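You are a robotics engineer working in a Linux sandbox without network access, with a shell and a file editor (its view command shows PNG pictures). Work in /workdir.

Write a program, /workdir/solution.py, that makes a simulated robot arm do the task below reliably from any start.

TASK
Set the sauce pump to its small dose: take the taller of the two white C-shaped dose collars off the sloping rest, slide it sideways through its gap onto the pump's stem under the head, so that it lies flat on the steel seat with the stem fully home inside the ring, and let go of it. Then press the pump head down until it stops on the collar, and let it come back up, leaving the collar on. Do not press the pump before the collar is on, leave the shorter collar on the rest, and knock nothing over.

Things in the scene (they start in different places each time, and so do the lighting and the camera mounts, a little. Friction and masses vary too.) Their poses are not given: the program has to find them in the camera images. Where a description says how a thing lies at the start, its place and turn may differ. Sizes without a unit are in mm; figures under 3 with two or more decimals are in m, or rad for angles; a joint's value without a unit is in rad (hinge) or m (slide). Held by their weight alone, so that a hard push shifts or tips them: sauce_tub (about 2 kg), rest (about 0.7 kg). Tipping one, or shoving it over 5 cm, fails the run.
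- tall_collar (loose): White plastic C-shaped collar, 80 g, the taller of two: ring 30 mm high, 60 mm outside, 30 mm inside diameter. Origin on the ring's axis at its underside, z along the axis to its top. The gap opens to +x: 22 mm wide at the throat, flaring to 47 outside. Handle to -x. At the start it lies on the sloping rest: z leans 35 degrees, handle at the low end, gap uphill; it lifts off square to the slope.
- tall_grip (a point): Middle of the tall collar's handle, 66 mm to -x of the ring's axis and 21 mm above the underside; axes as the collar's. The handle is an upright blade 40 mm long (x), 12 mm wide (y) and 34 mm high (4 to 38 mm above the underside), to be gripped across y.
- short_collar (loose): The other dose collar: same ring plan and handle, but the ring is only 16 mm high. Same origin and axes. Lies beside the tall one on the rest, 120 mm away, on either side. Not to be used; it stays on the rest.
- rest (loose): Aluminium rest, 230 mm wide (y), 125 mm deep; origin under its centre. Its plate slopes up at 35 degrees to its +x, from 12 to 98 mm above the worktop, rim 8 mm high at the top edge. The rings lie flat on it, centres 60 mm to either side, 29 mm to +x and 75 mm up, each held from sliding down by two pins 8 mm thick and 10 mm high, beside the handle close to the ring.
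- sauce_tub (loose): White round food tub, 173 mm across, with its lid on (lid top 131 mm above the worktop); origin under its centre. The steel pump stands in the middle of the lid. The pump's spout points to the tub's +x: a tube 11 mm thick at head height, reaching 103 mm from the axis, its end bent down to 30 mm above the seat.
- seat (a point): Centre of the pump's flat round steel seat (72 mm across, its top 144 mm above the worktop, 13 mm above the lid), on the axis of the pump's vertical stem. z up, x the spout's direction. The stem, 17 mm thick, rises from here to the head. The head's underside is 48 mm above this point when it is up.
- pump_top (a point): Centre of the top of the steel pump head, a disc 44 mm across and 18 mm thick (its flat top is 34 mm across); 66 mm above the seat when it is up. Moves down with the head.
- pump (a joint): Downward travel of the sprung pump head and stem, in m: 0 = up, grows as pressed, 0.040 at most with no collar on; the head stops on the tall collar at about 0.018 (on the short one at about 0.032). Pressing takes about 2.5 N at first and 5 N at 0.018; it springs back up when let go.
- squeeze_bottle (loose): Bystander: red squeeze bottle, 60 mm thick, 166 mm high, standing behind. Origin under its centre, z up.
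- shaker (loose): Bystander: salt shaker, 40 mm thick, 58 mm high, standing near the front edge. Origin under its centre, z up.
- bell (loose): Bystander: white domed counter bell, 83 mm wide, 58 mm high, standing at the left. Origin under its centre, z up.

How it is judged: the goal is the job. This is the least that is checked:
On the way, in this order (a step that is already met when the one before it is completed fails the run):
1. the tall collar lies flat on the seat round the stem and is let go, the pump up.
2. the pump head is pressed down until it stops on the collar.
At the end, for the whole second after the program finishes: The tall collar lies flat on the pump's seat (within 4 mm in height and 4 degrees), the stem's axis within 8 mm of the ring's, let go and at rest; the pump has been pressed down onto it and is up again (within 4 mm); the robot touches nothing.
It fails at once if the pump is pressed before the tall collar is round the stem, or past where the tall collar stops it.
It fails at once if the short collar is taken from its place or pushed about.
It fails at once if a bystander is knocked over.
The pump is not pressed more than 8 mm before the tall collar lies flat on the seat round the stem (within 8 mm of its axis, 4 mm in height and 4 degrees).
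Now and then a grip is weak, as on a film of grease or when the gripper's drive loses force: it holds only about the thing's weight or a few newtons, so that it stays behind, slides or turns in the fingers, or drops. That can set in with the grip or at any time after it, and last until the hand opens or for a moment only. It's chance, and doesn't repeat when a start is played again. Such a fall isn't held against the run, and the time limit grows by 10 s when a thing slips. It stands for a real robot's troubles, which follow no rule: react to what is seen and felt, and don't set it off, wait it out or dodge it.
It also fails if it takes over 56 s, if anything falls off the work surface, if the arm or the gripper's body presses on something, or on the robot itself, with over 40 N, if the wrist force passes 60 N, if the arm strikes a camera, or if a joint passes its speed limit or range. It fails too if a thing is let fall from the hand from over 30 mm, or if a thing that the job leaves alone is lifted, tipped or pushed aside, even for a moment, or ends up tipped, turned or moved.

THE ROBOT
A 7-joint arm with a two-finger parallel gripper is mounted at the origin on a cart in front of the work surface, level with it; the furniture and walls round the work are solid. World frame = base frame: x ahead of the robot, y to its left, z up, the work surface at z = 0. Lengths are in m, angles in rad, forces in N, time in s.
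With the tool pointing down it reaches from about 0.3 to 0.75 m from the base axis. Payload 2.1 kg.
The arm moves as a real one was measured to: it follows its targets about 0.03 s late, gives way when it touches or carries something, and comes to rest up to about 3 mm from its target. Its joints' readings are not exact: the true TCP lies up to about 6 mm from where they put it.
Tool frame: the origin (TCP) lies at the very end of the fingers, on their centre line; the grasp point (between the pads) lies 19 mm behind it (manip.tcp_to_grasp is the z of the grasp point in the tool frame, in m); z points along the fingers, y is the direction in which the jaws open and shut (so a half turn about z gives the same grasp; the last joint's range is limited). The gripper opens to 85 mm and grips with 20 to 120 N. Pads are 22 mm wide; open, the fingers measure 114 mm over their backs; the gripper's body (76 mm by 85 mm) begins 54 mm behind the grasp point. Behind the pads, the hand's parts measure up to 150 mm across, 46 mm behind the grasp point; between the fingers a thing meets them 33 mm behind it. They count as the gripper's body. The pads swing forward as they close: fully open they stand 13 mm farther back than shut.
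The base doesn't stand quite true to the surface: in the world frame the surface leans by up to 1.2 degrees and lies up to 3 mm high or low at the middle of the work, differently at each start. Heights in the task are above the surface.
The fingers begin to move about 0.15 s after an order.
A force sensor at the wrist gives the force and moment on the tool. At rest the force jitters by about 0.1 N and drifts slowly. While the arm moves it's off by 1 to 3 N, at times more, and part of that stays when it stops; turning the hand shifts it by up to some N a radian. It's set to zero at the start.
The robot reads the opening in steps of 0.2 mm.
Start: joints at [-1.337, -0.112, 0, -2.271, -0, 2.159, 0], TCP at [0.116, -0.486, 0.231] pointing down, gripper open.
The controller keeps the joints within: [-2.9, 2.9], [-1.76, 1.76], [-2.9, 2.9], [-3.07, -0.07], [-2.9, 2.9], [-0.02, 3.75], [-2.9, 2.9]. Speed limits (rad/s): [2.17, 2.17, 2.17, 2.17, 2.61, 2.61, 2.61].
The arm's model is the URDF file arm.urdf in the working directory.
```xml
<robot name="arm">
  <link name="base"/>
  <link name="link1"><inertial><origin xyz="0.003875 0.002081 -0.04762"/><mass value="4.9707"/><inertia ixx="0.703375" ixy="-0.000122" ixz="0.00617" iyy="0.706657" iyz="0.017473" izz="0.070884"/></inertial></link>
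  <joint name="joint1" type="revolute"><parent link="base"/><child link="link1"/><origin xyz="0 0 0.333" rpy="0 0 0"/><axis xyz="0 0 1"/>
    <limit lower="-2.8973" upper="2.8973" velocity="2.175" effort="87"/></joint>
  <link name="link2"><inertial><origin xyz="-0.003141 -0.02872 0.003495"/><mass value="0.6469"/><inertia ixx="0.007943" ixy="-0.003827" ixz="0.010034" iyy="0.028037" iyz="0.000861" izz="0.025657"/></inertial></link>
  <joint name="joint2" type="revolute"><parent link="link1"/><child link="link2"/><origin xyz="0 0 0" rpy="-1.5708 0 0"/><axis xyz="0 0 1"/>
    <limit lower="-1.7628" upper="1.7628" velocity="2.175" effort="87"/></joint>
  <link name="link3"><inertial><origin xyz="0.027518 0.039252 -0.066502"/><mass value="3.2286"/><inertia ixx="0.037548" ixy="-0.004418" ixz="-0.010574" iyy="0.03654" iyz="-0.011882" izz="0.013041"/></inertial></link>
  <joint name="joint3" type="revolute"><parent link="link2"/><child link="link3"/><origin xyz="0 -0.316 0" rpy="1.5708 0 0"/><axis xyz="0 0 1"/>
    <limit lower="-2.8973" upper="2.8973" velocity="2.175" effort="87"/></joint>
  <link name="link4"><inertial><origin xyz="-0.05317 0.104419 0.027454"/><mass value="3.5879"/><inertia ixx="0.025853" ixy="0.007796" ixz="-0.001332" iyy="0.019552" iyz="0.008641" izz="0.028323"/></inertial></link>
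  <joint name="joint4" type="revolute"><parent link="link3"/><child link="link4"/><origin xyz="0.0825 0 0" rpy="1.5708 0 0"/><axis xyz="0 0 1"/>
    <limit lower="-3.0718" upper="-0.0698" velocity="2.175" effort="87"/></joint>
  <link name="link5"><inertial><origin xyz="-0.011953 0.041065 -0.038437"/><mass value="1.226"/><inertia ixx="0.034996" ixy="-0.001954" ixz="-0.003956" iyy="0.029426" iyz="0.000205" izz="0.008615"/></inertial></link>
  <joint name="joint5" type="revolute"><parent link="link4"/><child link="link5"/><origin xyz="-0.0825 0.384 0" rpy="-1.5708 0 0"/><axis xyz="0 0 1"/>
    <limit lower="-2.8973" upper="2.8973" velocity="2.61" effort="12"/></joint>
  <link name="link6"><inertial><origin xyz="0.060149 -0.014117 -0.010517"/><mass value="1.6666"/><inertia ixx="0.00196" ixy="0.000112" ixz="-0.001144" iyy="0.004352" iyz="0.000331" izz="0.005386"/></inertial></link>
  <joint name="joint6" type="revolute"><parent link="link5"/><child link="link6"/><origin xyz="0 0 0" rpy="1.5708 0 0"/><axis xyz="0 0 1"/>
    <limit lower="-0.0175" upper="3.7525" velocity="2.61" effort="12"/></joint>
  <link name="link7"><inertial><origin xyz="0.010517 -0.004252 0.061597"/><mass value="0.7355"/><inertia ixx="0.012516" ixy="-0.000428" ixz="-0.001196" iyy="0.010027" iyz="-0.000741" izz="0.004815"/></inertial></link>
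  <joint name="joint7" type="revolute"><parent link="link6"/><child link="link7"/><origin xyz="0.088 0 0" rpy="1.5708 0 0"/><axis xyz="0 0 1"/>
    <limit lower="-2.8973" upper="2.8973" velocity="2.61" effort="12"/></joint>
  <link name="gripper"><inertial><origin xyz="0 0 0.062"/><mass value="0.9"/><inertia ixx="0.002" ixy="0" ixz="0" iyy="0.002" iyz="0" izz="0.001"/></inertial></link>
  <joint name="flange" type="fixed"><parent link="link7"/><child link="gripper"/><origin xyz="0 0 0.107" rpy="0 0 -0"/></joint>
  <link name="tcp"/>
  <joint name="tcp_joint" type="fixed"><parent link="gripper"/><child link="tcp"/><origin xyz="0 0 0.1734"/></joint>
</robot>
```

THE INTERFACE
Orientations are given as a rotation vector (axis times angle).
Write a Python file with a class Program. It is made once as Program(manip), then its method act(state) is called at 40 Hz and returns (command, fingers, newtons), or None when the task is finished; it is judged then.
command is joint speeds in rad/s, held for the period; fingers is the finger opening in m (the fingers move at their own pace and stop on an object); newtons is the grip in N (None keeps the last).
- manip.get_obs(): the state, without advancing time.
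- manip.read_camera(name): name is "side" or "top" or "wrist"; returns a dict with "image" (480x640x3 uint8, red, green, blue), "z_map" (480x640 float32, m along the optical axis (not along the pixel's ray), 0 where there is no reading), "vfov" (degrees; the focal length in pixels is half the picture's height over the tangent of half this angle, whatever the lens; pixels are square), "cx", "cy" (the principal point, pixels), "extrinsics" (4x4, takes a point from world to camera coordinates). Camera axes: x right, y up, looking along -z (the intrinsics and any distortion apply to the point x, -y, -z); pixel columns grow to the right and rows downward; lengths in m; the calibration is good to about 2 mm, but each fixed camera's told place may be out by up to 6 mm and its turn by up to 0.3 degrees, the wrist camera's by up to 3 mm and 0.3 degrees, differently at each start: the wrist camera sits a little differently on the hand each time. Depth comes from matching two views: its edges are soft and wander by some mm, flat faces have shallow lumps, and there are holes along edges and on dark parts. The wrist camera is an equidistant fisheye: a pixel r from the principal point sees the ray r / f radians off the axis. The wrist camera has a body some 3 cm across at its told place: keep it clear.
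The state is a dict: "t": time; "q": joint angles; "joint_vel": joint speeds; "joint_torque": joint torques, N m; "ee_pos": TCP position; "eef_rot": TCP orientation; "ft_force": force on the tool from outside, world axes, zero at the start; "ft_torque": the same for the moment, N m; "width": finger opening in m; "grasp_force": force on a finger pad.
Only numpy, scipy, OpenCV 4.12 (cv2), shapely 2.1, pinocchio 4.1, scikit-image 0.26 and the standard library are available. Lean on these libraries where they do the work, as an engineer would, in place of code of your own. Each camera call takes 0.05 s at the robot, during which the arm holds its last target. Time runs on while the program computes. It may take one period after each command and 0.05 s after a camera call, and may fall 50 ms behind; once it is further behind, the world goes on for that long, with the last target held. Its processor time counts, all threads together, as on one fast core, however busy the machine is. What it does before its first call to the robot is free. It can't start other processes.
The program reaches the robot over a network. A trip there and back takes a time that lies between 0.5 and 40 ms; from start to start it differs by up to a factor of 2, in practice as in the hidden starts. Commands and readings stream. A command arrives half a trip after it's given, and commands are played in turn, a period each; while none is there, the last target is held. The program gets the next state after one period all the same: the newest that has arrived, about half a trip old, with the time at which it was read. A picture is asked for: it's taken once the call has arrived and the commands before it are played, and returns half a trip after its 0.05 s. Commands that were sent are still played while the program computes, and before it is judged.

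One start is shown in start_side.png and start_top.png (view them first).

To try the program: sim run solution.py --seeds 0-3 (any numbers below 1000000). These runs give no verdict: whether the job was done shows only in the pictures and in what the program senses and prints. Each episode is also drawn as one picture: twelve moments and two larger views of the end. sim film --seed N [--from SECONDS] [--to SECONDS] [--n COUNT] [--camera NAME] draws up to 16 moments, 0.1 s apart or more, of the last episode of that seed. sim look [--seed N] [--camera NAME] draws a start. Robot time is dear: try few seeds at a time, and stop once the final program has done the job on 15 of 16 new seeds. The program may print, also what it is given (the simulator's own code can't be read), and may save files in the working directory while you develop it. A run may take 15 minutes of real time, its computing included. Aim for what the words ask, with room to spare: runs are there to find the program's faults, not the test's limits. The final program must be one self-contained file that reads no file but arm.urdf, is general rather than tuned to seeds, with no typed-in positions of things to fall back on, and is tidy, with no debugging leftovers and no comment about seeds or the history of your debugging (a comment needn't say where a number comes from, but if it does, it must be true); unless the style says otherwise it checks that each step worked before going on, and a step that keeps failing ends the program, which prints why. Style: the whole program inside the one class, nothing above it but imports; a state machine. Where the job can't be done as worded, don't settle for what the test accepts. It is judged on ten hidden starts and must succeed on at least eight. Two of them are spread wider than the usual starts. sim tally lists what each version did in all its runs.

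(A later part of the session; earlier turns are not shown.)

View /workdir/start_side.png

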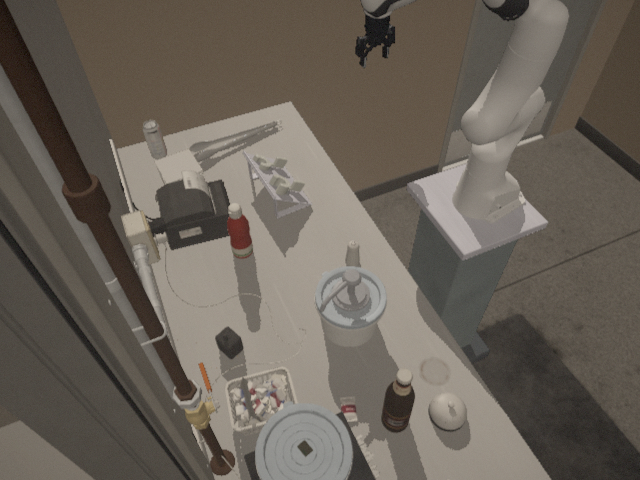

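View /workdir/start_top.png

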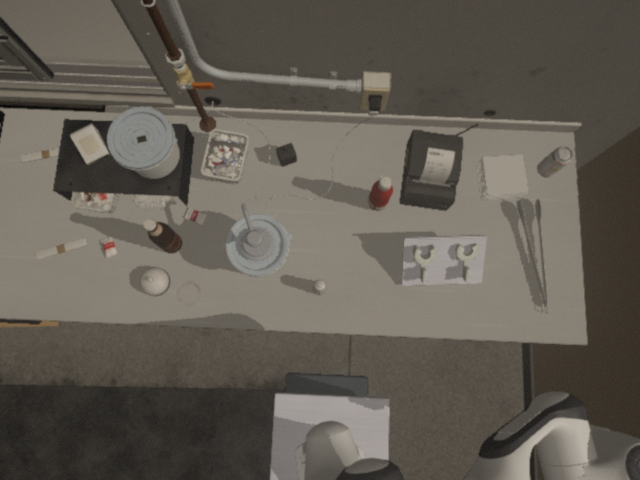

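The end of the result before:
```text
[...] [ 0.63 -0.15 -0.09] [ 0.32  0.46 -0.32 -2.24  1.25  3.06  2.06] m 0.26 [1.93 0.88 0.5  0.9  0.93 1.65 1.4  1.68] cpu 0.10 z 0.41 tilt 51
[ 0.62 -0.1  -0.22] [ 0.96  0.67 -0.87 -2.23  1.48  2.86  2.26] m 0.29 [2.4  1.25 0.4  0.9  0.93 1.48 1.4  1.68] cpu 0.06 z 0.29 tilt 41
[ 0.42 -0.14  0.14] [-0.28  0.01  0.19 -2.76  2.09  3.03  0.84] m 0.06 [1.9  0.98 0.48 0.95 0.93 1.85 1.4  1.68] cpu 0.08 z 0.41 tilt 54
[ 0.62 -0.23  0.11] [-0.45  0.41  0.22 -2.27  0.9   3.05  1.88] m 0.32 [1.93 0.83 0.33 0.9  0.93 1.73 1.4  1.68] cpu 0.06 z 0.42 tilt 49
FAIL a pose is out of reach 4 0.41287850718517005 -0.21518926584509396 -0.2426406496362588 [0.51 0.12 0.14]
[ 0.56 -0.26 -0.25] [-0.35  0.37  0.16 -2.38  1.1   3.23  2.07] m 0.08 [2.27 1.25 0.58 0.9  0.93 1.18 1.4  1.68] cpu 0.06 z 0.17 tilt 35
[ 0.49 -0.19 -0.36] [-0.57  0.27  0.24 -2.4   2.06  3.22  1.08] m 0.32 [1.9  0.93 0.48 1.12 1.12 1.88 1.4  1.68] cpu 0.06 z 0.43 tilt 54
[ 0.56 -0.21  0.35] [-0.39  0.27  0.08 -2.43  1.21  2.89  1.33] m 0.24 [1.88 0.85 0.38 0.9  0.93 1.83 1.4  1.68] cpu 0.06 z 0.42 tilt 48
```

```bash
cd /workdir; PYTHONPATH=dev python3 - <<'E'
from ed import Ed
e=Ed('solution.py')
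e.rep("yield from self.travel([self.raised(grasp, 0.11), grasp])","yield from self.travel([self.raised(grasp, 0.11), grasp, *self.lift_from(grasp)])")
e.rep("yield from self.travel([self.raised(grasp, 0.07), grasp])","yield from self.travel([self.raised(grasp, 0.07), grasp, *self.lift_from(grasp)])")
e.between("        clear = self.fk(self.target)\n","        view = yield","        yield from self.move(self.lift_from(self.fk(self.target)), 0.12, limit=20)\n")
e.rep("    def site(self",'''    def lift_from(self, grasp):
        clear = self.shifted(grasp, 0.022 * self.collar[:3, 2])
        return [clear, self.raised(clear, 0.05)]

    def site(self''')
e.save()
e=Ed('dev/t2.py')
e.rep("g=p.grasp_pose(p.plate@p.pose((0,side,0)));","p.collar=p.plate@p.pose((0,side,0));g=p.grasp_pose(p.collar);")
e.rep(".11),g]",".11),g,*p.lift_from(g)]");e.rep(".07),g]",".07),g,*p.lift_from(g)]")
e.rep("p.heading=H[k]\n","""p.heading=H[k]
        if H[k]<0.3 or k>0:print('  heading',np.degrees(H),k,p.seat,np.degrees(p.spout),[len(p.postures([p.collar_at(.085,.03,h),p.collar_at(0,0,h)])) for h in H])
""")
e.save()
E
cd dev; export OPENBLAS_NUM_THREADS=1; python3 t2.py
```

```text
[ 0.52 -0.11 -0.46] [-0.05  0.26 -0.14 -2.46 -1.49  3.06 -1.39] m 0.33 [1.95 3.65 0.5  0.9  0.93 3.45 1.4  1.68] cpu 0.06 z 0.18 tilt 35
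[ 0.5  -0.22 -0.61] [-0.27  0.27 -0.14 -2.44 -1.52  3.09 -1.42] m 0.34 [2.12 3.75 0.53 0.9  0.93 3.55 1.4  1.68] cpu 0.06 z 0.17 tilt 35
[ 0.59 -0.28 -0.06] [-0.56  0.41  0.26 -2.31  0.82  3.12  2.04] m 0.32 [1.9  0.88 0.35 0.9  0.93 0.9  1.4  1.68] cpu 0.06 z 0.17 tilt 35
[ 0.59 -0.29 -0.02] [-0.69  0.49  0.14 -2.12  0.79  2.92  1.83] m 0.34 [2.55 1.6  0.28 0.9  0.93 1.5  1.4  1.68] cpu 0.06 z 0.18 tilt 35
[ 0.53 -0.29 -0.44] [-0.76  0.37  0.28 -2.4   0.93  3.22  2.11] m 0.25 [1.93 1.03 0.48 0.9  0.93 1.   1.4  1.68] cpu 0.06 z 0.19 tilt 35
[ 0.59 -0.2   0.54] [-0.43  0.32  0.09 -2.34  1.01  2.78  1.31] m 0.35 [1.98 0.98 0.3  0.9  0.93 0.95 1.4  1.68] cpu 0.05 z 0.17 tilt 35
[ 0.52 -0.16 -0.46] [-1.87 -0.85  1.96 -2.45  1.73  2.69  2.32] m 0.30 [2.27 1.9  0.38 0.9  0.93 2.05 1.4  1.68] cpu 0.06 z 0.33 tilt 38
[ 0.51 -0.29 -0.64] [-0.7   0.43  0.25 -2.12  2.37  3.37  0.87] m 0.12 [2.23 2.33 0.35 0.9  0.93 2.85 1.4  1.68] cpu 0.06 z 0.47 tilt 72
[ 0.44 -0.26 -0.64] [-2.1  -0.62  2.02 -2.55  1.81  2.87  2.12] m 0.30 [1.9  1.58 0.48 0.9  0.93 2.33 1.4  1.68] cpu 0.07 z 0.44 tilt 55
[ 0.65 -0.16 -0.18] [ 0.52  0.56 -0.55 -2.17  1.26  2.97  2.2 ] m 0.29 [1.93 0.98 0.43 0.9  0.93 1.8  1.4  1.68] cpu 0.07 z 0.41 tilt 50
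[ 0.59 -0.12  0.22] [-0.32  0.32  0.29 -2.4   1.26  3.12  1.61] m 0.31 [1.88 0.9  0.43 0.9  0.93 1.83 1.4  1.68] cpu 0.06 z 0.44 tilt 52
[ 0.6  -0.14 -0.42] [ 0.61  0.54 -0.75 -2.31  1.53  2.96  2.07] m 0.32 [1.9  1.33 0.53 0.9  0.93 2.02 1.4  1.68] cpu 0.07 z 0.42 tilt 52
[ 0.51 -0.19 -0.15] [-0.89  0.34  0.78 -2.62  0.93  3.42  2.15] m 0.29 [1.93 0.93 0.35 0.9  0.93 1.83 1.4  1.68] cpu 0.07 z 0.42 tilt 54
[ 0.49 -0.32 -0.55] [-0.28  0.35 -0.35 -2.43 -1.16  3.29 -2.  ] m 0.04 [2.12 4.23 0.62 0.9  0.93 4.   1.4  1.68] cpu 0.08 z 0.17 tilt 35
[ 0.61 -0.25 -0.46] [ 0.7   0.76 -0.88 -2.13  1.41  2.8   2.35] m 0.27 [1.93 1.15 0.38 0.9  0.93 1.78 1.4  1.68] cpu 0.07 z 0.38 tilt 46
[ 0.52 -0.26 -0.48] [-0.76  0.35  0.35 -2.44  1.09  3.28  2.05] m 0.05 [2.27 1.28 0.58 0.9  0.93 1.15 1.4  1.68] cpu 0.08 z 0.17 tilt 35
[ 0.51 -0.14  0.3 ] [-0.22  0.15  0.09 -2.59  1.59  2.98  1.15] m 0.32 [1.9  0.88 0.48 0.9  0.93 1.9  1.4  1.68] cpu 0.07 z 0.44 tilt 54
[ 0.63 -0.15 -0.09] [ 0.32  0.46 -0.32 -2.24  1.25  3.06  2.06] m 0.26 [1.93 0.88 0.5  0.9  0.93 1.65 1.4  1.68] cpu 0.07 z 0.41 tilt 51
[ 0.62 -0.1  -0.22] [ 0.96  0.67 -0.87 -2.23  1.48  2.86  2.26] m 0.29 [2.4  1.25 0.4  0.9  0.93 1.48 1.4  1.68] cpu 0.06 z 0.29 tilt 41
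[ 0.42 -0.14  0.14] [-0.28  0.01  0.19 -2.76  2.09  3.03  0.84] m 0.06 [1.9  1.   0.48 0.95 0.93 1.85 1.4  1.68] cpu 0.08 z 0.41 tilt 54
[ 0.62 -0.23  0.11] [-0.45  0.41  0.22 -2.27  0.9   3.05  1.88] m 0.32 [1.93 0.83 0.33 0.9  0.93 1.73 1.4  1.68] cpu 0.07 z 0.42 tilt 49
[ 0.41 -0.22 -0.24] [ 0.02  0.13 -0.22 -2.59  2.38  3.13  0.81] m 0.12 [1.9  0.93 0.55 1.23 1.35 1.9  1.4  1.68] cpu 0.07 z 0.43 tilt 57
[ 0.56 -0.26 -0.25] [-0.35  0.37  0.16 -2.38  1.09  3.23  2.07] m 0.08 [2.27 1.25 0.58 0.9  0.93 1.18 1.4  1.68] cpu 0.06 z 0.17 tilt 35
[ 0.49 -0.19 -0.36] [-0.57  0.27  0.24 -2.4   2.06  3.22  1.08] m 0.32 [1.9  0.93 0.48 1.12 1.12 1.88 1.4  1.68] cpu 0.07 z 0.43 tilt 54
[ 0.56 -0.21  0.35] [-0.39  0.27  0.09 -2.43  1.21  2.89  1.33] m 0.24 [1.88 0.85 0.38 0.9  0.93 1.83 1.4  1.68] cpu 0.06 z 0.42 tilt 48
```

```bash
cd /workdir/dev; export OPENBLAS_NUM_THREADS=1; sed -i "s/np.array(T),'cpu %.2f'%sum(ct)/p.seat,Q[n],Q[n+len(C)-1]/" t2.py; python3 t2.py | grep 'z 0.[34]'
```

```text
[ 0.52 -0.16 -0.46] [-1.87 -0.85  1.96 -2.45  1.73  2.69  2.32] m 0.30 [0.59 0.25 0.14] [-1.64 -0.75  1.7  -2.55  1.44  2.67  2.51] [ 0.4   0.12 -0.12 -2.11 -0.12  2.09  2.47] z 0.33 tilt 38
[ 0.51 -0.29 -0.64] [-0.7   0.43  0.25 -2.12  2.37  3.37  0.87] m 0.12 [0.55 0.26 0.14] [-1.02  0.31  0.56 -2.12  2.52  3.52  0.66] [ 0.41  0.02 -0.1  -2.23 -0.14  2.12  2.48] z 0.47 tilt 72
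[ 0.44 -0.26 -0.64] [-2.1  -0.62  2.02 -2.55  1.81  2.87  2.12] m 0.30 [0.5  0.11 0.14] [-1.69 -0.45  1.59 -2.7   1.31  2.94  2.51] [ 0.02 -0.28  0.02 -2.57 -0.14  2.15  2.45] z 0.44 tilt 55
[ 0.65 -0.16 -0.18] [ 0.52  0.56 -0.55 -2.17  1.26  2.97  2.2 ] m 0.29 [0.49 0.18 0.14] [ 0.74  0.4  -0.8  -2.29  0.96  2.91  2.46] [ 0.17 -0.25  0.02 -2.54 -0.14  2.15  2.46] z 0.41 tilt 50
[ 0.59 -0.12  0.22] [-0.32  0.32  0.29 -2.4   1.26  3.12  1.61] m 0.31 [0.43 0.09 0.14] [-0.22  0.09  0.14 -2.54  0.86  2.99  2.01] [ 0.01 -0.5  -0.01 -2.76 -0.15  2.13  2.43] z 0.44 tilt 52
[ 0.6  -0.14 -0.42] [ 0.61  0.54 -0.75 -2.31  1.53  2.96  2.07] m 0.32 [0.44 0.14 0.14] [ 0.89  0.34 -1.06 -2.46  1.08  2.96  2.45] [ 0.07 -0.43  0.06 -2.7  -0.12  2.15  2.41] z 0.42 tilt 52
[ 0.51 -0.19 -0.15] [-0.89  0.34  0.78 -2.62  0.93  3.42  2.15] m 0.29 [0.49 0.15 0.14] [-0.78 -0.02  0.65 -2.72  0.8   3.14  2.36] [ 0.13 -0.25  0.02 -2.54 -0.14  2.15  2.46] z 0.42 tilt 54
[ 0.61 -0.25 -0.46] [ 0.7   0.76 -0.88 -2.13  1.41  2.8   2.35] m 0.27 [0.55 0.14 0.14] [ 0.88  0.62 -1.09 -2.23  1.19  2.76  2.52] [ 0.13 -0.1  -0.03 -2.38 -0.14  2.14  2.48] z 0.38 tilt 46
[ 0.51 -0.14  0.3 ] [-0.22  0.15  0.09 -2.59  1.59  2.98  1.15] m 0.32 [0.44 0.14 0.14] [-0.24 -0.11  0.07 -2.75  1.07  2.91  1.65] [ 0.06 -0.44  0.07 -2.71 -0.12  2.15  2.41] z 0.44 tilt 54
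[ 0.63 -0.15 -0.09] [ 0.32  0.46 -0.32 -2.24  1.25  3.06  2.06] m 0.26 [0.58 0.14 0.14] [ 0.57  0.27 -0.61 -2.38  0.85  2.99  2.41] [ 0.2  -0.02 -0.1  -2.27 -0.14  2.12  2.48] z 0.41 tilt 51
[ 0.42 -0.14  0.14] [-0.28  0.01  0.19 -2.76  2.09  3.03  0.84] m 0.06 [0.5  0.12 0.14] [-0.29 -0.36  0.21 -3.01  1.24  2.97  1.73] [ 0.07 -0.26  0.02 -2.54 -0.14  2.15  2.45] z 0.41 tilt 54
[ 0.62 -0.23  0.11] [-0.45  0.41  0.22 -2.27  0.9   3.05  1.88] m 0.32 [0.52 0.09 0.14] [-0.37  0.21  0.09 -2.36  0.72  2.93  2.07] [ 0.   -0.21  0.   -2.49 -0.14  2.15  2.46] z 0.42 tilt 49
[ 0.41 -0.22 -0.24] [ 0.02  0.13 -0.22 -2.59  2.38  3.13  0.81] m 0.12 [0.51 0.12 0.14] [-0.17 -0.22  0.01 -2.95  1.    3.18  2.22] [ 0.06 -0.24  0.01 -2.52 -0.14  2.15  2.46] z 0.43 tilt 57
[ 0.49 -0.19 -0.36] [-0.57  0.27  0.24 -2.4   2.06  3.22  1.08] m 0.32 [0.51 0.08 0.14] [-0.86 -0.04  0.51 -2.73  0.92  3.13  2.24] [-0.02 -0.26  0.02 -2.54 -0.14  2.15  2.45] z 0.43 tilt 54
[ 0.56 -0.21  0.35] [-0.39  0.27  0.09 -2.43  1.21  2.89  1.33] m 0.24 [0.39 0.13 0.14] [-0.37  0.06  0.01 -2.52  0.92  2.79  1.6 ] [ 0.12 -0.6  -0.   -2.83 -0.15  2.11  2.41] z 0.42 tilt 48
```

```bash
cd /workdir; PYTHONPATH=dev python3 - <<'E'
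from ed import Ed
e=Ed('solution.py')
e.between("    def arc(self","    # ------------------------------------------------------------------ moving",'''    def arc(self, goal):
        """A joint space path to the goal, bowed up or towards the base to clear things, or None."""
        direct = np.linspace(self.target, goal, 25)
        inverses = np.linalg.pinv([self.jacobian(q)[:3] for q in direct])
        bow = 1 - np.linspace(-1, 1, 25)[:, None] ** 4
        inward = -self.fk(direct[12])[:2, 3]
        inward /= np.linalg.norm(inward)
        wanted = min(0.03, self.clearance(self.target), self.clearance(goal)) - 0.008
        for size in np.arange(0, 0.25, 0.02):
            for direction in ((0, 0, 1), (*0.8 * inward, 0.6)):
                path = direct + size * bow * (inverses @ direction)
                if not self.intrusion(path, 0.02).any() and all(self.clearance(q) > wanted for q in path):
                    return path
        return None

''')
e.rep("self.collar_at(0.085, 0.030, heading)","self.collar_at(0.1, 0.030, heading)")
e.rep("(-0.085 - self.misfit","(-0.1 - self.misfit")
e.save()
E
cd dev; export OPENBLAS_NUM_THREADS=1; sed -i 's/collar_at(.085/collar_at(.1/g' t2.py; python3 t2.py | cut -c1-220
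cat > wrap.py <<'E'


import pickle as _pk, os as _os, random as _rd
_Base = Program
class Program(_Base):
    def __init__(s, m):
        super().__init__(m); s._shots=[]; s._log=[]; s._last=None
    def look(s, name="wrist"):
        v=super().look(name)
        s._shots.append((name,s.state,s.obs,v['image'],v['z_map'],{k:v[k] for k in('vfov','cx','cy','extrinsics')},s.held))
        return v
    def act(s, st):
        r=super().act(st)
        s._log.append((s.state,st,s.target))
        if s.state!=s._last: s._last=s.state; s.report(f"-> {s.state}  w {st['width']*1e3:.1f} gf {st['grasp_force']:.0f}")
        if r is None:
            n=f"data/r{_rd.SystemRandom().randrange(10**5)}.pkl"; print(n)
            _pk.dump((s._shots,s._log),open(n,'wb'))
        return r
E
cat > go.sh <<'E'
#!/bin/bash
cd /workdir; cat solution.py dev/wrap.py ${2:+dev/$2} > dev/run.py; sim run dev/run.py --seeds $1
E
chmod +x go.sh; ./go.sh 0-1
```

```text
[ 0.52 -0.11 -0.46] [-0.05  0.26 -0.14 -2.46 -1.49  3.06 -1.39] m 0.33 [0.47 0.19 0.14] [-0.08  0.02 -0.06 -2.62 -0.98  2.98 -1.88] [ 0.16 -0.32  0.03 -2.61 -0.14  2.16  2.42] z 0.17 tilt 35
[ 0.5  -0.22 -0.61] [-0.27  0.27 -0.14 -2.44 -1.52  3.09 -1.42] m 0.34 [0.58 0.21 0.14] [-0.32  0.02 -0.04 -2.62 -0.95  3.01 -1.96] [ 0.31  0.01 -0.11 -2.25 -0.14  2.12  2.46] z 0.17 tilt 35
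[ 0.59 -0.28 -0.06] [-0.56  0.41  0.26 -2.31  0.82  3.12  2.04] m 0.33 [0.49 0.13 0.14] [-0.45  0.2   0.11 -2.4   0.66  2.98  2.22] [ 0.05 -0.31  0.03 -2.59 -0.14  2.16  2.43] z 0.17 tilt 35
[ 0.59 -0.29 -0.02] [-0.69  0.49  0.14 -2.12  0.79  2.92  1.83] m 0.34 [0.64 0.32 0.14] [-0.65  0.31  0.06 -2.19  0.69  2.8   1.95] [ 0.37  0.27 -0.03 -1.89 -0.12  2.03  2.47] z 0.17 tilt 35
[ 0.53 -0.29 -0.44] [-0.76  0.37  0.28 -2.4   0.93  3.22  2.11] m 0.25 [0.52 0.11 0.14] [-0.5   0.14 -0.03 -2.51  0.64  3.07  2.42] [ 0.02 -0.24  0.01 -2.53 -0.15  2.16  2.44] z 0.17 tilt 35
[ 0.59 -0.2   0.54] [-0.43  0.32  0.09 -2.34  1.01  2.78  1.31] m 0.32 [0.4  0.21 0.14] [-0.42  0.13  0.03 -2.4   0.82  2.67  1.49] [ 0.28 -0.49 -0.01 -2.75 -0.16  2.13  2.41] z 0.18 tilt 35
[ 0.52 -0.16 -0.46] [-1.87 -0.85  1.96 -2.45  1.73  2.69  2.32] m 0.30 [0.59 0.25 0.14] [-1.64 -0.75  1.7  -2.55  1.44  2.67  2.51] [ 0.38  0.08 -0.12 -2.15 -0.13  2.1   2.46] z 0.32 tilt 37
[ 0.51 -0.29 -0.64] [-0.7   0.43  0.25 -2.12  2.37  3.37  0.87] m 0.12 [0.55 0.26 0.14] [-1.02  0.31  0.56 -2.12  2.52  3.52  0.66] [ 0.39 -0.01 -0.1  -2.27 -0.14  2.13  2.46] z 0.27 tilt 56
[ 0.59 -0.12  0.22] [-0.32  0.32  0.29 -2.4   1.26  3.12  1.61] m 0.28 [0.43 0.09 0.14] [-0.22  0.09  0.14 -2.54  0.86  2.99  2.01] [-0.02 -0.54 -0.01 -2.79 -0.16  2.12  2.4 ] z 0.26 tilt 38
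[ 0.49 -0.32 -0.55] [-0.28  0.35 -0.35 -2.43 -1.16  3.29 -2.  ] m 0.04 [0.61 0.2  0.14] [-0.76  0.09  0.21 -2.6  -0.61  3.12 -2.54] [ 0.28  0.06 -0.12 -2.18 -0.13  2.11  2.46] z 0.17 tilt 35
[ 0.42 -0.24 -0.51] [-0.68  0.19  0.11 -2.52 -2.24  3.15 -0.97] m 0.21 [0.53 0.24 0.14] [-0.48 -0.14 -0.1  -2.85 -1.    3.16 -2.22] [ 0.29 -0.11 -0.03 -2.38 -0.15  2.14  2.46] z 0.17 tilt 35
[ 0.52 -0.26 -0.48] [-0.76  0.35  0.35 -2.44  1.09  3.28  2.05] m 0.05 [0.64 0.23 0.14] [-0.31  0.09 -0.18 -2.59  0.61  3.11  2.53] [ 0.32  0.17 -0.11 -2.03 -0.11  2.07  2.46] z 0.17 tilt 35
[ 0.42 -0.14  0.14] [-0.28  0.01  0.19 -2.76  2.09  3.03  0.84] m 0.06 [0.5  0.12 0.14] [-0.28 -0.36  0.21 -3.01  1.24  2.97  1.73] [ 0.04 -0.29  0.02 -2.58 -0.14  2.16  2.43] z 0.19 tilt 36
[ 0.56 -0.26 -0.25] [-0.35  0.37  0.16 -2.38  1.09  3.23  2.07] m 0.08 [0.4  0.32 0.14] [ 0.03  0.14 -0.28 -2.53  0.65  3.09  2.51] [ 0.46 -0.31  0.03 -2.59 -0.14  2.16  2.43] z 0.17 tilt 35
[ 0.53 -0.22 -0.46] [ 1.87 -0.39 -2.58 -2.39 -1.67  3.08 -1.81] m 0.28 [0.49 0.29 0.14] [ 1.43 -0.13 -2.09 -2.63 -0.81  3.11 -2.57] [ 0.39 -0.15 -0.02 -2.42 -0.15  2.15  2.46] z 0.17 tilt 35
seed 0: ran (48.01 s, 0.88 s of it while the program computed)
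  peaks (forces smoothed over 0.04 s; joint_speed as a share of its limit): {'wrist_N': 9.36, 'joint_speed': 0.74}
  printed:
      0.0 s  -> survey  w 85.4 gf 0
      0.0 s  -> view_pump  w 85.4 gf 0
      3.0 s  head [-14.1   5.5  -4.7  20. ] 0.91
      3.0 s  -> view_rest  w 85.0 gf 0
      4.2 s  fit 0.83 0.00
      4.2 s  -> grasp  w 85.0 gf 0
      4.9 s  fit 0.86 0.00
      6.8 s  -> lift  w 10.7 gf 79
      8.0 s  fit 0.88 0.00
      8.0 s  held: lean 9.9 tip [-70.7  -0.6   8.4]
      8.0 s  -> carry  w 10.7 gf 79
      9.3 s  fit 0.88 0.00
      9.3 s  held: lean 10.0 tip [-70.8  -0.6   8.6]
      9.3 s  -> align  w 10.7 gf 79
     10.5 s  fit 0.86 0.00
     10.5 s  held: lean 9.8 tip [-70.7  -1.1   8.5]
     10.5 s  head [ 0.4  0.5 -0.1 20.2] 0.95
     10.5 s  at the gap: offset [-30.2  -1.2   7.2] mm, tilt 0.4 deg
     10.5 s  -> insert  w 10.7 gf 79
     13.9 s  -> inspect  w 45.0 gf 0
     14.6 s  head [-0.4 -0.6  0.1 20. ] 0.95
     14.6 s  fit 0.48 0.00
     14.6 s  on the seat: offset [1.5 1.  0.2] mm, tilt 0.3 deg
     14.6 s  -> press  w 85.0 gf 0
     19.2 s  pressed 20.3 mm, no stop felt
     20.4 s  -> inspect  w 0.0 gf 0
     21.1 s  head [-0.1 -0.2 -0.1 20.2] 0.94
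     21.1 s  fit 0.48 0.01
     21.1 s  on the seat: offset [ 2.1 -1.1  0.4] mm, tilt 0.3 deg
     21.1 s  -> press  w 81.2 gf 0
     25.7 s  pressed 20.2 mm, no stop felt
     26.9 s  -> inspect  w 0.0 gf 0
     27.7 s  head [ 0.   0.1  0.  20.1] 0.95
     27.7 s  fit 0.50 0.00
     27.7 s  on the seat: offset [ 1.9 -1.3  0.3] mm, tilt 0.2 deg
     27.7 s  -> press  w 81.2 gf 0
     32.3 s  pressed 20.2 mm, no stop felt
     33.5 s  -> inspect  w 0.0 gf 0
     34.2 s  head [ 0.  -0.1  0.  20. ] 0.95
     34.2 s  fit 0.49 0.01
     34.2 s  on the seat: offset [ 2.1 -1.1  0.3] mm, tilt 0.3 deg
     34.2 s  -> press  w 81.2 gf 0
     38.8 s  pressed 20.2 mm, no stop felt
     40.0 s  -> inspect  w 0.0 gf 0
     40.8 s  head [-0.2  0.   0.  20.1] 0.95
     40.8 s  fit 0.49 0.00
     40.8 s  on the seat: offset [ 2.5 -0.7  0.2] mm, tilt 0.4 deg
     40.8 s  -> press  w 81.2 gf 0
     45.3 s  pressed 20.2 mm, no stop felt
     46.6 s  giving up: step 'inspect' keeps failing
     46.6 s  -> None  w 0.0 gf 0
    data/r59975.pkl
seed 1: ran (48.23 s, 0.82 s of it while the program computed)
  peaks (forces smoothed over 0.04 s; joint_speed as a share of its limit): {'wrist_N': 13.0, 'joint_speed': 0.81}
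  printed:
      0.0 s  -> survey  w 85.4 gf 0
      0.0 s  -> view_pump  w 85.4 gf 0
      2.9 s  head [-7.  -9.   1.5 20.1] 0.93
      2.9 s  -> view_rest  w 85.0 gf 0
      4.0 s  fit 0.85 0.00
      4.0 s  -> grasp  w 85.0 gf 0
      4.8 s  fit 0.87 0.00
      6.9 s  -> lift  w 10.7 gf 81
      8.2 s  fit 0.89 0.00
      8.2 s  held: lean 9.7 tip [-70.1   0.6   8.3]
      8.2 s  -> carry  w 10.7 gf 80
      9.5 s  fit 0.86 0.00
      9.5 s  held: lean 9.8 tip [-70.1  -0.7   8.4]
      9.5 s  -> align  w 10.7 gf 80
     10.7 s  fit 0.87 0.00
     10.7 s  held: lean 9.7 tip [-70.1   1.2   8.3]
     10.7 s  head [-0.1  0.6  0.5 20. ] 0.97
     10.7 s  at the gap: offset [-30.3  -1.4   6.9] mm, tilt 0.2 deg
     11.2 s  fit 0.86 0.00
     11.2 s  held: lean 9.8 tip [-70.1  -0.8   8.4]
     11.2 s  head [-0.1 -0.  -0.  20. ] 0.97
     11.2 s  at the gap: offset [-29.5  -0.8   6.4] mm, tilt 0.1 deg
     11.2 s  -> insert  w 10.7 gf 80
     14.6 s  -> inspect  w 45.0 gf 0
     15.3 s  head [ 0.2 -0.5 -0.4 20.1] 0.95
     15.3 s  fit 0.49 0.00
     15.3 s  on the seat: offset [ 2.1 -0.1  0.1] mm, tilt 0.3 deg
     15.3 s  -> press  w 85.0 gf 0
     19.9 s  pressed 19.0 mm, no stop felt
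     21.1 s  -> inspect  w 0.0 gf 0
     21.8 s  head [-0.   0.1 -0.  20.1] 0.95
     21.8 s  fit 0.52 0.00
     21.8 s  on the seat: offset [ 1.4 -0.9  0. ] mm, tilt 0.4 deg
     21.8 s  -> press  w 74.5 gf 0
     26.4 s  pressed 18.9 mm, no stop felt
     27.6 s  -> inspect  w 0.0 gf 0
     28.3 s  head [ 0.  -0.1 -0.  20.1] 0.95
     28.3 s  fit 0.51 0.00
     28.3 s  on the seat: offset [ 1.4 -0.6 -0. ] mm, tilt 0.4 deg
     28.3 s  -> press  w 74.5 gf 0
     33.0 s  pressed 19.0 mm, no stop felt
     34.2 s  -> inspect  w 0.0 gf 0
     34.9 s  head [ 0.1  0.1 -0.  20.1] 0.95
     34.9 s  fit 0.48 0.00
     34.9 s  on the seat: offset [2.3 0.8 0.1] mm, tilt 0.7 deg
     34.9 s  -> press  w 74.5 gf 0
     39.5 s  pressed 18.9 mm, no stop felt
     40.7 s  -> inspect  w 0.0 gf 0
     41.4 s  head [-0.  -0.1 -0.  20.2] 0.94
     41.4 s  fit 0.51 0.02
     41.4 s  on the seat: offset [ 1.2 -0.8  0.1] mm, tilt 0.3 deg
     41.4 s  -> press  w 74.5 gf 0
     45.8 s  pressed 18.8 mm, to a stop
     46.9 s  giving up: step 'inspect' keeps failing
     46.9 s  -> None  w 0.0 gf 0
    data/r14227.pkl
seed 0 drawn, picture: /workdir/pics/film_12_0.png
seed 1 drawn, picture: /workdir/pics/film_12_1.png
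2 run
```

```bash
cd /workdir/dev; cat > tr.py <<'E'
from off import *
m,p=new();sh,log=pickle.load(open(f'data/r{sys.argv[1]}.pkl','rb'))
a,b,k=map(float,sys.argv[2:5]);i=0
for s,st,q in log:
    if a<=st['t']<=b:
        if i%k==0:print('%.2f'%st['t'],s,'cmd',p.fk(q)[:3,3]*1e3,'err',(st['ee_pos']-p.fk(q)[:3,3])*1e3,'F',st['ft_force'],'M',st['ft_torque'],'w %.1f %.0f'%(st['width']*1e3,st['grasp_force']))
        i+=1
E
python3 tr.py 59975 5 7.6 5; echo; python3 tr.py 59975 10.4 13.5 4;echo; python3 tr.py 59975 16 19.6 5; python3 tr.py 14227 11.2 14 5
```

View /workdir/pics/film_12_0.png

```text
5.01 grasp cmd [ 518.62 -200.48  108.82] err [ 0.99 -0.37  2.67] F [ 2.31 -4.63  1.1 ] M [-0.21  0.61 -0.03] w 85.0 0
5.13 grasp cmd [ 518.63 -200.66  100.66] err [-0.47  0.48  7.01] F [ 1.07 -4.74  1.03] M [-0.21  0.56 -0.02] w 80.5 0
5.26 grasp cmd [ 518.65 -200.92   87.86] err [-1.37  0.65  8.47] F [ 2.46 -5.38  2.33] M [-0.24  0.56 -0.03] w 63.5 0
5.38 grasp cmd [ 518.67 -201.19   72.81] err [-1.17  0.68  7.79] F [ 2.22 -3.75  1.23] M [-0.21  0.56 -0.01] w 45.7 0
5.51 grasp cmd [ 518.67 -201.18   58.32] err [-1.14  0.2   6.85] F [ 1.74 -5.41  1.68] M [-0.23  0.59 -0.02] w 45.0 0
5.63 grasp cmd [ 518.67 -201.18   47.13] err [-1.02  0.21  4.61] F [ 1.22 -3.7   0.94] M [-0.21  0.61 -0.02] w 45.0 0
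5.76 grasp cmd [ 518.67 -201.18   41.31] err [-0.6  -0.07  1.3 ] F [ 2.36 -4.73  0.72] M [-0.21  0.62 -0.02] w 45.0 0
5.88 grasp cmd [ 518.67 -201.18   40.78] err [-0.02 -0.54 -0.74] F [ 2.48 -4.61  1.06] M [-0.22  0.6  -0.03] w 45.0 0
6.01 grasp cmd [ 518.58 -201.1    40.8 ] err [ 0.73 -0.55 -0.12] F [ 2.33 -4.08  1.49] M [-0.22  0.57 -0.02] w 45.0 0
6.13 grasp cmd [ 518.1  -200.68   40.92] err [ 1.18 -0.76 -0.28] F [ 2.04 -4.44  1.1 ] M [-0.23  0.59 -0.03] w 45.0 0
6.26 grasp cmd [ 518.08 -200.66   40.92] err [ 1.13 -0.51 -0.35] F [ 2.37 -4.37  1.05] M [-0.23  0.58 -0.02] w 45.0 0
6.38 grasp cmd [ 518.08 -200.66   40.92] err [ 1.18 -0.57 -0.25] F [ 2.46 -4.3   1.09] M [-0.23  0.58 -0.03] w 45.0 0
6.51 grasp cmd [ 518.08 -200.66   40.92] err [ 1.14 -0.63 -0.24] F [ 2.36 -4.5   1.06] M [-0.25  0.58 -0.02] w 36.6 0
6.63 grasp cmd [ 518.08 -200.66   40.92] err [ 1.18 -0.54 -0.26] F [ 2.41 -4.2   1.19] M [-0.23  0.58 -0.03] w 18.0 0
6.76 grasp cmd [ 518.08 -200.66   40.92] err [ 1.3  -0.55  0.06] F [ 2.42 -4.31  0.66] M [-0.25  0.69 -0.03] w 10.7 79
6.88 lift cmd [ 517.34 -200.7    41.86] err [ 1.86 -0.48 -0.99] F [ 2.07 -3.93  0.72] M [-0.18  0.64  0.01] w 10.7 79
7.01 lift cmd [ 513.54 -200.94   47.49] err [ 4.81 -0.42 -5.19] F [ 3.13 -4.23 -0.23] M [-0.12  0.62  0.04] w 10.7 79
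7.13 lift cmd [ 506.45 -201.38   57.06] err [ 6.95 -0.96 -6.92] F [ 2.32 -3.81  0.85] M [-0.21  0.68 -0.03] w 10.7 79
7.26 lift cmd [ 505.62 -201.43   71.48] err [ 0.36 -2.58 -8.41] F [ 0.33 -3.83 -0.91] M [-0.27  0.97 -0.06] w 10.7 79
7.38 lift cmd [ 505.53 -201.44   86.4 ] err [ 2.24 -1.91 -6.55] F [ 2.57 -4.4   0.95] M [-0.26  0.69 -0.04] w 10.7 79
7.51 lift cmd [ 505.52 -201.44   98.96] err [ 2.91 -0.51 -4.98] F [ 2.18 -3.46  0.23] M [-0.19  0.7  -0.02] w 10.7 79

10.42 align cmd [510.91  84.96 164.24] err [ 1.47 -0.34 -0.94] F [ 1.94 -1.78 -0.95] M [ 0.17 -0.32  0.01] w 10.7 79
10.52 align cmd [510.91  84.96 164.24] err [ 1.34 -0.37 -0.99] F [ 2.14 -1.29 -1.55] M [ 0.23 -0.34  0.02] w 10.7 79
10.68 insert cmd [511.22  85.37 164.23] err [ 1.03 -0.79 -1.01] F [ 2.07 -1.55 -1.25] M [ 0.2  -0.32  0.03] w 10.7 79
10.78 insert cmd [512.13  86.56 164.18] err [ 0.32 -1.87 -0.75] F [ 1.74 -1.89 -1.27] M [ 0.18 -0.31  0.  ] w 10.7 79
10.88 insert cmd [513.57  88.45 164.11] err [-0.31 -2.83 -0.14] F [ 1.68 -2.16 -1.29] M [ 0.17 -0.29  0.02] w 10.7 79
10.97 insert cmd [515.47  90.93 164.02] err [-0.65 -2.91 -0.05] F [ 2.29 -2.3  -1.41] M [ 0.17 -0.32  0.02] w 10.7 79
11.07 insert cmd [517.68  93.83 163.91] err [-0.71 -2.81 -0.49] F [ 1.83 -1.66 -2.33] M [ 0.19 -0.32  0.02] w 10.7 79
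11.18 insert cmd [520.07  96.96 163.79] err [-0.73 -2.98 -0.6 ] F [ 1.21 -1.62 -2.01] M [ 0.18 -0.33  0.02] w 10.7 79
11.28 insert cmd [522.48 100.12 163.68] err [-0.7  -3.01 -0.41] F [ 1.28 -1.8  -1.22] M [ 0.18 -0.31  0.01] w 10.7 79
11.38 insert cmd [524.76 103.09 163.56] err [-0.61 -2.77 -0.4 ] F [ 2.06 -2.29 -1.47] M [ 0.19 -0.33  0.02] w 10.7 79
11.47 insert cmd [526.74 105.69 163.47] err [-0.39 -2.43 -0.57] F [ 2.35 -1.73 -2.92] M [ 0.2  -0.33  0.02] w 10.7 79
11.57 insert cmd [528.31 107.75 163.39] err [ 0.01 -2.1  -0.59] F [ 2.35 -1.6  -1.41] M [ 0.2  -0.34  0.02] w 10.7 79
11.68 insert cmd [529.37 109.12 163.34] err [ 0.36 -1.66 -0.57] F [ 2.11 -2.29 -1.24] M [ 0.2  -0.35  0.02] w 10.7 79
11.78 insert cmd [529.83 109.73 163.32] err [ 0.79 -1.17 -0.52] F [ 2.44 -1.82 -1.24] M [ 0.2  -0.35  0.02] w 10.7 79
11.88 insert cmd [529.85 109.76 163.32] err [ 1.06 -0.88 -0.52] F [ 2.36 -1.87 -1.74] M [ 0.2  -0.35  0.02] w 10.7 79
11.97 insert cmd [529.86 109.78 163.22] err [ 1.01 -0.93 -0.43] F [ 2.61 -2.04 -1.79] M [ 0.19 -0.36  0.02] w 10.7 79
12.07 insert cmd [530.06 110.13 161.6 ] err [ 0.75 -1.3   1.02] F [ 2.57 -1.49 -1.43] M [ 0.19 -0.35  0.02] w 10.7 79
12.18 insert cmd [530.15 110.3  160.83] err [ 0.24 -1.39  0.41] F [ 2.27 -1.88 -2.06] M [ 0.19 -0.33  0.02] w 10.7 79
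12.28 insert cmd [530.16 110.3  160.81] err [ 0.06 -1.19 -0.88] F [ 1.85 -1.29 -1.99] M [ 0.22 -0.32  0.02] w 10.7 79
12.38 insert cmd [530.27 110.34 160.32] err [ 0.43 -1.1  -0.04] F [ 1.82 -1.23 -1.29] M [ 0.2  -0.34  0.01] w 10.7 79
12.47 insert cmd [530.5  110.42 159.34] err [ 0.33 -1.16  0.97] F [ 1.68 -1.42 -0.97] M [ 0.19 -0.32  0.02] w 10.7 79
12.57 insert cmd [530.77 110.52 158.18] err [ 0.41 -1.14  1.39] F [ 2.24 -1.12 -1.15] M [ 0.2  -0.33  0.02] w 10.7 79
12.68 insert cmd [530.99 110.6  157.21] err [ 0.69 -0.95  0.98] F [ 2.08 -1.74 -1.68] M [ 0.2  -0.34  0.02] w 10.7 79
12.78 insert cmd [531.1  110.63 156.72] err [ 0.8  -0.88  0.26] F [ 2.26 -1.26 -1.78] M [ 0.2  -0.35  0.02] w 10.7 79
12.88 insert cmd [531.11 110.64 156.7 ] err [ 0.84 -0.85  0.04] F [ 2.37 -1.31 -1.33] M [ 0.19 -0.35  0.02] w 10.7 79
12.97 insert cmd [531.11 110.64 156.7 ] err [ 0.87 -0.84  0.07] F [ 2.53 -1.49 -1.37] M [ 0.18 -0.33  0.02] w 10.7 79
13.07 insert cmd [531.11 110.64 156.7 ] err [ 1.01 -0.78  0.12] F [ 2.74 -1.55 -0.73] M [ 0.2  -0.35  0.02] w 22.7 0
13.18 insert cmd [531.11 110.64 156.7 ] err [ 1.03 -0.76  0.11] F [ 2.41 -1.53 -0.27] M [ 0.2  -0.34  0.03] w 37.7 0
13.28 insert cmd [531.11 110.64 156.7 ] err [ 1.05 -0.8   0.11] F [ 2.31 -1.69 -0.86] M [ 0.18 -0.33  0.02] w 45.0 0
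13.38 insert cmd [531.1  110.62 156.96] err [ 1.07 -0.8  -0.13] F [ 2.41 -1.64 -0.5 ] M [ 0.19 -0.34  0.02] w 45.0 0
13.47 insert cmd [530.92 110.35 162.97] err [ 1.4  -0.44 -5.81] F [ 1.55 -1.57 -1.32] M [ 0.2  -0.3   0.02] w 45.0 0

16.01 press cmd [573.66 163.02 226.64] err [-0.08 -0.58  7.77] F [ 1.45 -1.56  2.15] M [-0.08 -0.09 -0.  ] w 0.0 0
16.13 press cmd [573.67 163.07 221.54] err [ 0.47 -0.59  1.07] F [ 2.61 -1.63 -1.65] M [-0.06 -0.14  0.  ] w 0.0 0
16.26 press cmd [573.67 163.07 221.54] err [ 1.29 -0.36 -2.44] F [ 2.37 -1.82 -0.71] M [-0.06 -0.14  0.01] w 0.0 0
16.38 press cmd [572.85 163.19 222.12] err [ 2.52 -0.34 -0.2 ] F [ 1.89 -1.92  0.5 ] M [-0.07 -0.17  0.01] w 0.0 0
16.51 press cmd [572.03 163.31 222.69] err [ 1.83 -0.37 -0.79] F [ 2.52 -1.18 -0.24] M [-0.05 -0.12  0.01] w 0.0 0
16.63 press cmd [572.03 163.32 222.32] err [ 1.7  -0.36 -0.26] F [ 2.41 -1.55 -0.19] M [-0.06 -0.14  0.01] w 0.0 0
16.76 press cmd [572.03 163.34 220.44] err [ 1.58 -0.4   1.5 ] F [ 2.33 -1.12 -0.08] M [-0.04 -0.16  0.02] w 0.0 0
16.88 press cmd [572.03 163.36 218.57] err [ 0.64 -0.66  1.98] F [ 2.98 -2.01  0.36] M [-0.08 -0.15  0.01] w 0.0 0
17.01 press cmd [572.03 163.38 216.69] err [ 0.67 -0.71  1.74] F [ 2.58 -2.32  0.26] M [-0.07 -0.16  0.01] w 0.0 0
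17.13 press cmd [572.03 163.4  214.82] err [ 0.74 -0.67  1.68] F [ 2.24 -1.45  0.76] M [-0.07 -0.15  0.01] w 0.0 0
17.26 press cmd [572.03 163.42 212.94] err [ 0.72 -0.76  1.81] F [ 2.22 -1.83  0.01] M [-0.07 -0.15  0.  ] w 0.0 0
17.38 press cmd [572.03 163.44 211.07] err [ 0.69 -0.77  1.77] F [ 2.47 -2.15 -0.27] M [-0.07 -0.16  0.01] w 0.0 0
17.51 press cmd [572.04 163.46 209.19] err [ 0.7  -0.76  2.84] F [ 1.39 -2.6   2.29] M [-0.14  0.07  0.01] w 0.0 1
17.63 press cmd [572.04 163.48 207.32] err [ 0.68 -0.81  3.72] F [ 1.58 -1.37  2.08] M [-0.09  0.01 -0.  ] w 0.0 1
17.76 press cmd [572.04 163.5  205.44] err [ 0.68 -0.84  3.25] F [ 0.96 -1.38  2.7 ] M [-0.05  0.07  0.01] w 0.0 1
17.88 press cmd [572.04 163.52 203.57] err [ 0.7  -0.87  3.33] F [ 1.52 -1.25  2.87] M [-0.06  0.08  0.01] w 0.0 2
18.01 press cmd [572.04 163.54 201.69] err [ 0.68 -0.89  3.71] F [ 1.39 -1.47  3.52] M [-0.06  0.07  0.02] w 0.0 2
18.13 press cmd [572.04 163.56 199.82] err [ 0.66 -0.86  3.7 ] F [ 1.08 -1.55  3.6 ] M [-0.06  0.1   0.02] w 0.0 2
18.26 press cmd [572.04 163.58 197.94] err [ 0.68 -0.86  3.8 ] F [ 0.99 -1.99  3.72] M [-0.08  0.14  0.01] w 0.0 2
18.38 press cmd [572.04 163.6  196.07] err [ 0.62 -0.81  3.98] F [ 1.72 -1.57  4.58] M [-0.09  0.14  0.01] w 0.0 2
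18.51 press cmd [572.05 163.62 194.2 ] err [ 0.65 -0.84  4.07] F [ 1.03 -1.65  4.47] M [-0.09  0.16  0.02] w 0.0 2
18.63 press cmd [572.05 163.64 192.32] err [ 0.63 -0.82  4.16] F [ 0.91 -1.4   3.89] M [-0.08  0.19  0.01] w 0.0 2
18.76 press cmd [572.05 163.66 190.45] err [ 0.6  -0.85  4.25] F [ 0.81 -1.67  4.86] M [-0.09  0.22  0.01] w 0.0 2
18.88 press cmd [572.05 163.68 188.95] err [ 0.65 -0.87  5.34] F [-0.04 -2.2   8.93] M [-0.21  0.6   0.02] w 0.0 5
19.01 press cmd [572.05 163.68 188.95] err [ 0.63 -0.86  5.34] F [-0.21 -2.39  8.16] M [-0.23  0.57  0.03] w 0.0 4
19.13 press cmd [572.05 163.68 188.95] err [ 0.62 -0.86  5.31] F [ 0.14 -2.4   8.72] M [-0.23  0.57  0.03] w 0.0 4
19.26 press cmd [572.09 163.67 189.76] err [ 0.56 -0.78  4.53] F [-0.11 -2.24  8.61] M [-0.22  0.56  0.02] w 0.0 4
19.38 press cmd [572.25 163.61 192.92] err [ 0.43 -0.77  1.43] F [ 0.46 -1.96  5.42] M [-0.17  0.37  0.01] w 0.0 3
19.51 press cmd [572.51 163.51 197.97] err [ 0.31 -0.69 -2.34] F [-0.32 -2.92  3.72] M [-0.34  0.67  0.01] w 0.0 2
11.20 insert cmd [427.73  69.9  160.26] err [ 1.59 -0.69 -0.43] F [-1.37  0.2  -0.86] M [ 0.25 -0.28 -0.02] w 10.7 80
11.45 insert cmd [428.5   70.79 160.24] err [ 0.77 -1.61 -0.43] F [-1.31 -0.14 -0.99] M [ 0.22 -0.3  -0.02] w 10.7 80
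11.57 insert cmd [430.29  72.86 160.2 ] err [-0.75 -2.68 -0.22] F [-1.91 -0.37 -0.96] M [ 0.21 -0.25 -0.02] w 10.7 80
11.70 insert cmd [432.89  75.88 160.13] err [-1.03 -2.77 -0.01] F [-2.3  -0.23 -1.37] M [ 0.23 -0.27 -0.03] w 10.7 80
11.82 insert cmd [436.03  79.51 160.05] err [-0.9  -2.78 -0.56] F [-1.52  0.06 -0.57] M [ 0.24 -0.29 -0.02] w 10.7 80
11.95 insert cmd [439.35  83.35 159.97] err [-0.94 -2.77 -0.6 ] F [-1.24 -0.42 -0.27] M [ 0.24 -0.28 -0.01] w 10.7 80
12.07 insert cmd [442.48  86.98 159.89] err [-0.81 -2.35 -0.39] F [-0.99  0.4  -1.47] M [ 0.23 -0.28 -0.01] w 10.7 80
12.20 insert cmd [445.09  90.   159.82] err [-0.5  -1.86 -0.54] F [-1.65  0.61 -0.45] M [ 0.25 -0.29 -0.03] w 10.7 80
12.32 insert cmd [446.87  92.07 159.77] err [ 0.03 -1.27 -0.59] F [-1.01 -0.34 -0.95] M [ 0.25 -0.3  -0.02] w 10.7 80
12.45 insert cmd [447.64  92.96 159.75] err [ 0.58 -0.62 -0.53] F [-1.54  0.05 -0.23] M [ 0.24 -0.3  -0.03] w 10.7 80
12.57 insert cmd [447.66  92.98 159.75] err [ 0.79 -0.33 -0.55] F [-1.74  0.14 -0.03] M [ 0.23 -0.27 -0.03] w 10.7 80
12.70 insert cmd [447.92  92.9  159.17] err [ 0.55 -0.25  0.09] F [-1.8   0.18 -0.02] M [ 0.23 -0.27 -0.03] w 10.7 80
12.82 insert cmd [448.48  92.73 157.85] err [-0.15 -0.18  0.52] F [-1.82  0.19 -0.2 ] M [ 0.23 -0.26 -0.03] w 10.7 80
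12.95 insert cmd [448.48  92.73 157.83] err [ 0.15 -0.28 -0.83] F [-1.43  0.28 -0.57] M [ 0.25 -0.3  -0.02] w 10.7 80
13.07 insert cmd [448.58  92.71 157.13] err [ 0.38 -0.16  0.07] F [-1.45  0.3  -0.41] M [ 0.26 -0.32 -0.02] w 10.7 80
13.20 insert cmd [448.76  92.69 155.76] err [ 0.13 -0.22  1.2 ] F [-1.82 -0.18 -0.06] M [ 0.24 -0.28 -0.02] w 10.7 80
13.32 insert cmd [448.93  92.67 154.39] err [ 0.3  -0.19  1.24] F [-1.07  0.53 -0.82] M [ 0.25 -0.29 -0.01] w 10.7 80
13.45 insert cmd [449.02  92.66 153.69] err [ 0.52 -0.17  0.42] F [-1.53 -0.34 -0.54] M [ 0.25 -0.29 -0.02] w 10.7 80
13.57 insert cmd [449.02  92.66 153.67] err [ 0.55 -0.2   0.13] F [-1.5   0.28 -0.37] M [ 0.25 -0.29 -0.03] w 10.7 80
13.70 insert cmd [449.02  92.66 153.67] err [ 0.56 -0.15  0.14] F [-1.58  0.14  0.42] M [ 0.24 -0.27 -0.02] w 15.4 0
13.82 insert cmd [449.02  92.66 153.67] err [ 0.78 -0.09  0.17] F [-1.24  0.42  0.11] M [ 0.26 -0.29 -0.02] w 34.0 0
13.95 insert cmd [449.02  92.66 153.67] err [ 0.78 -0.08  0.16] F [-1.56  0.37  0.17] M [ 0.25 -0.29 -0.03] w 45.0 0
```

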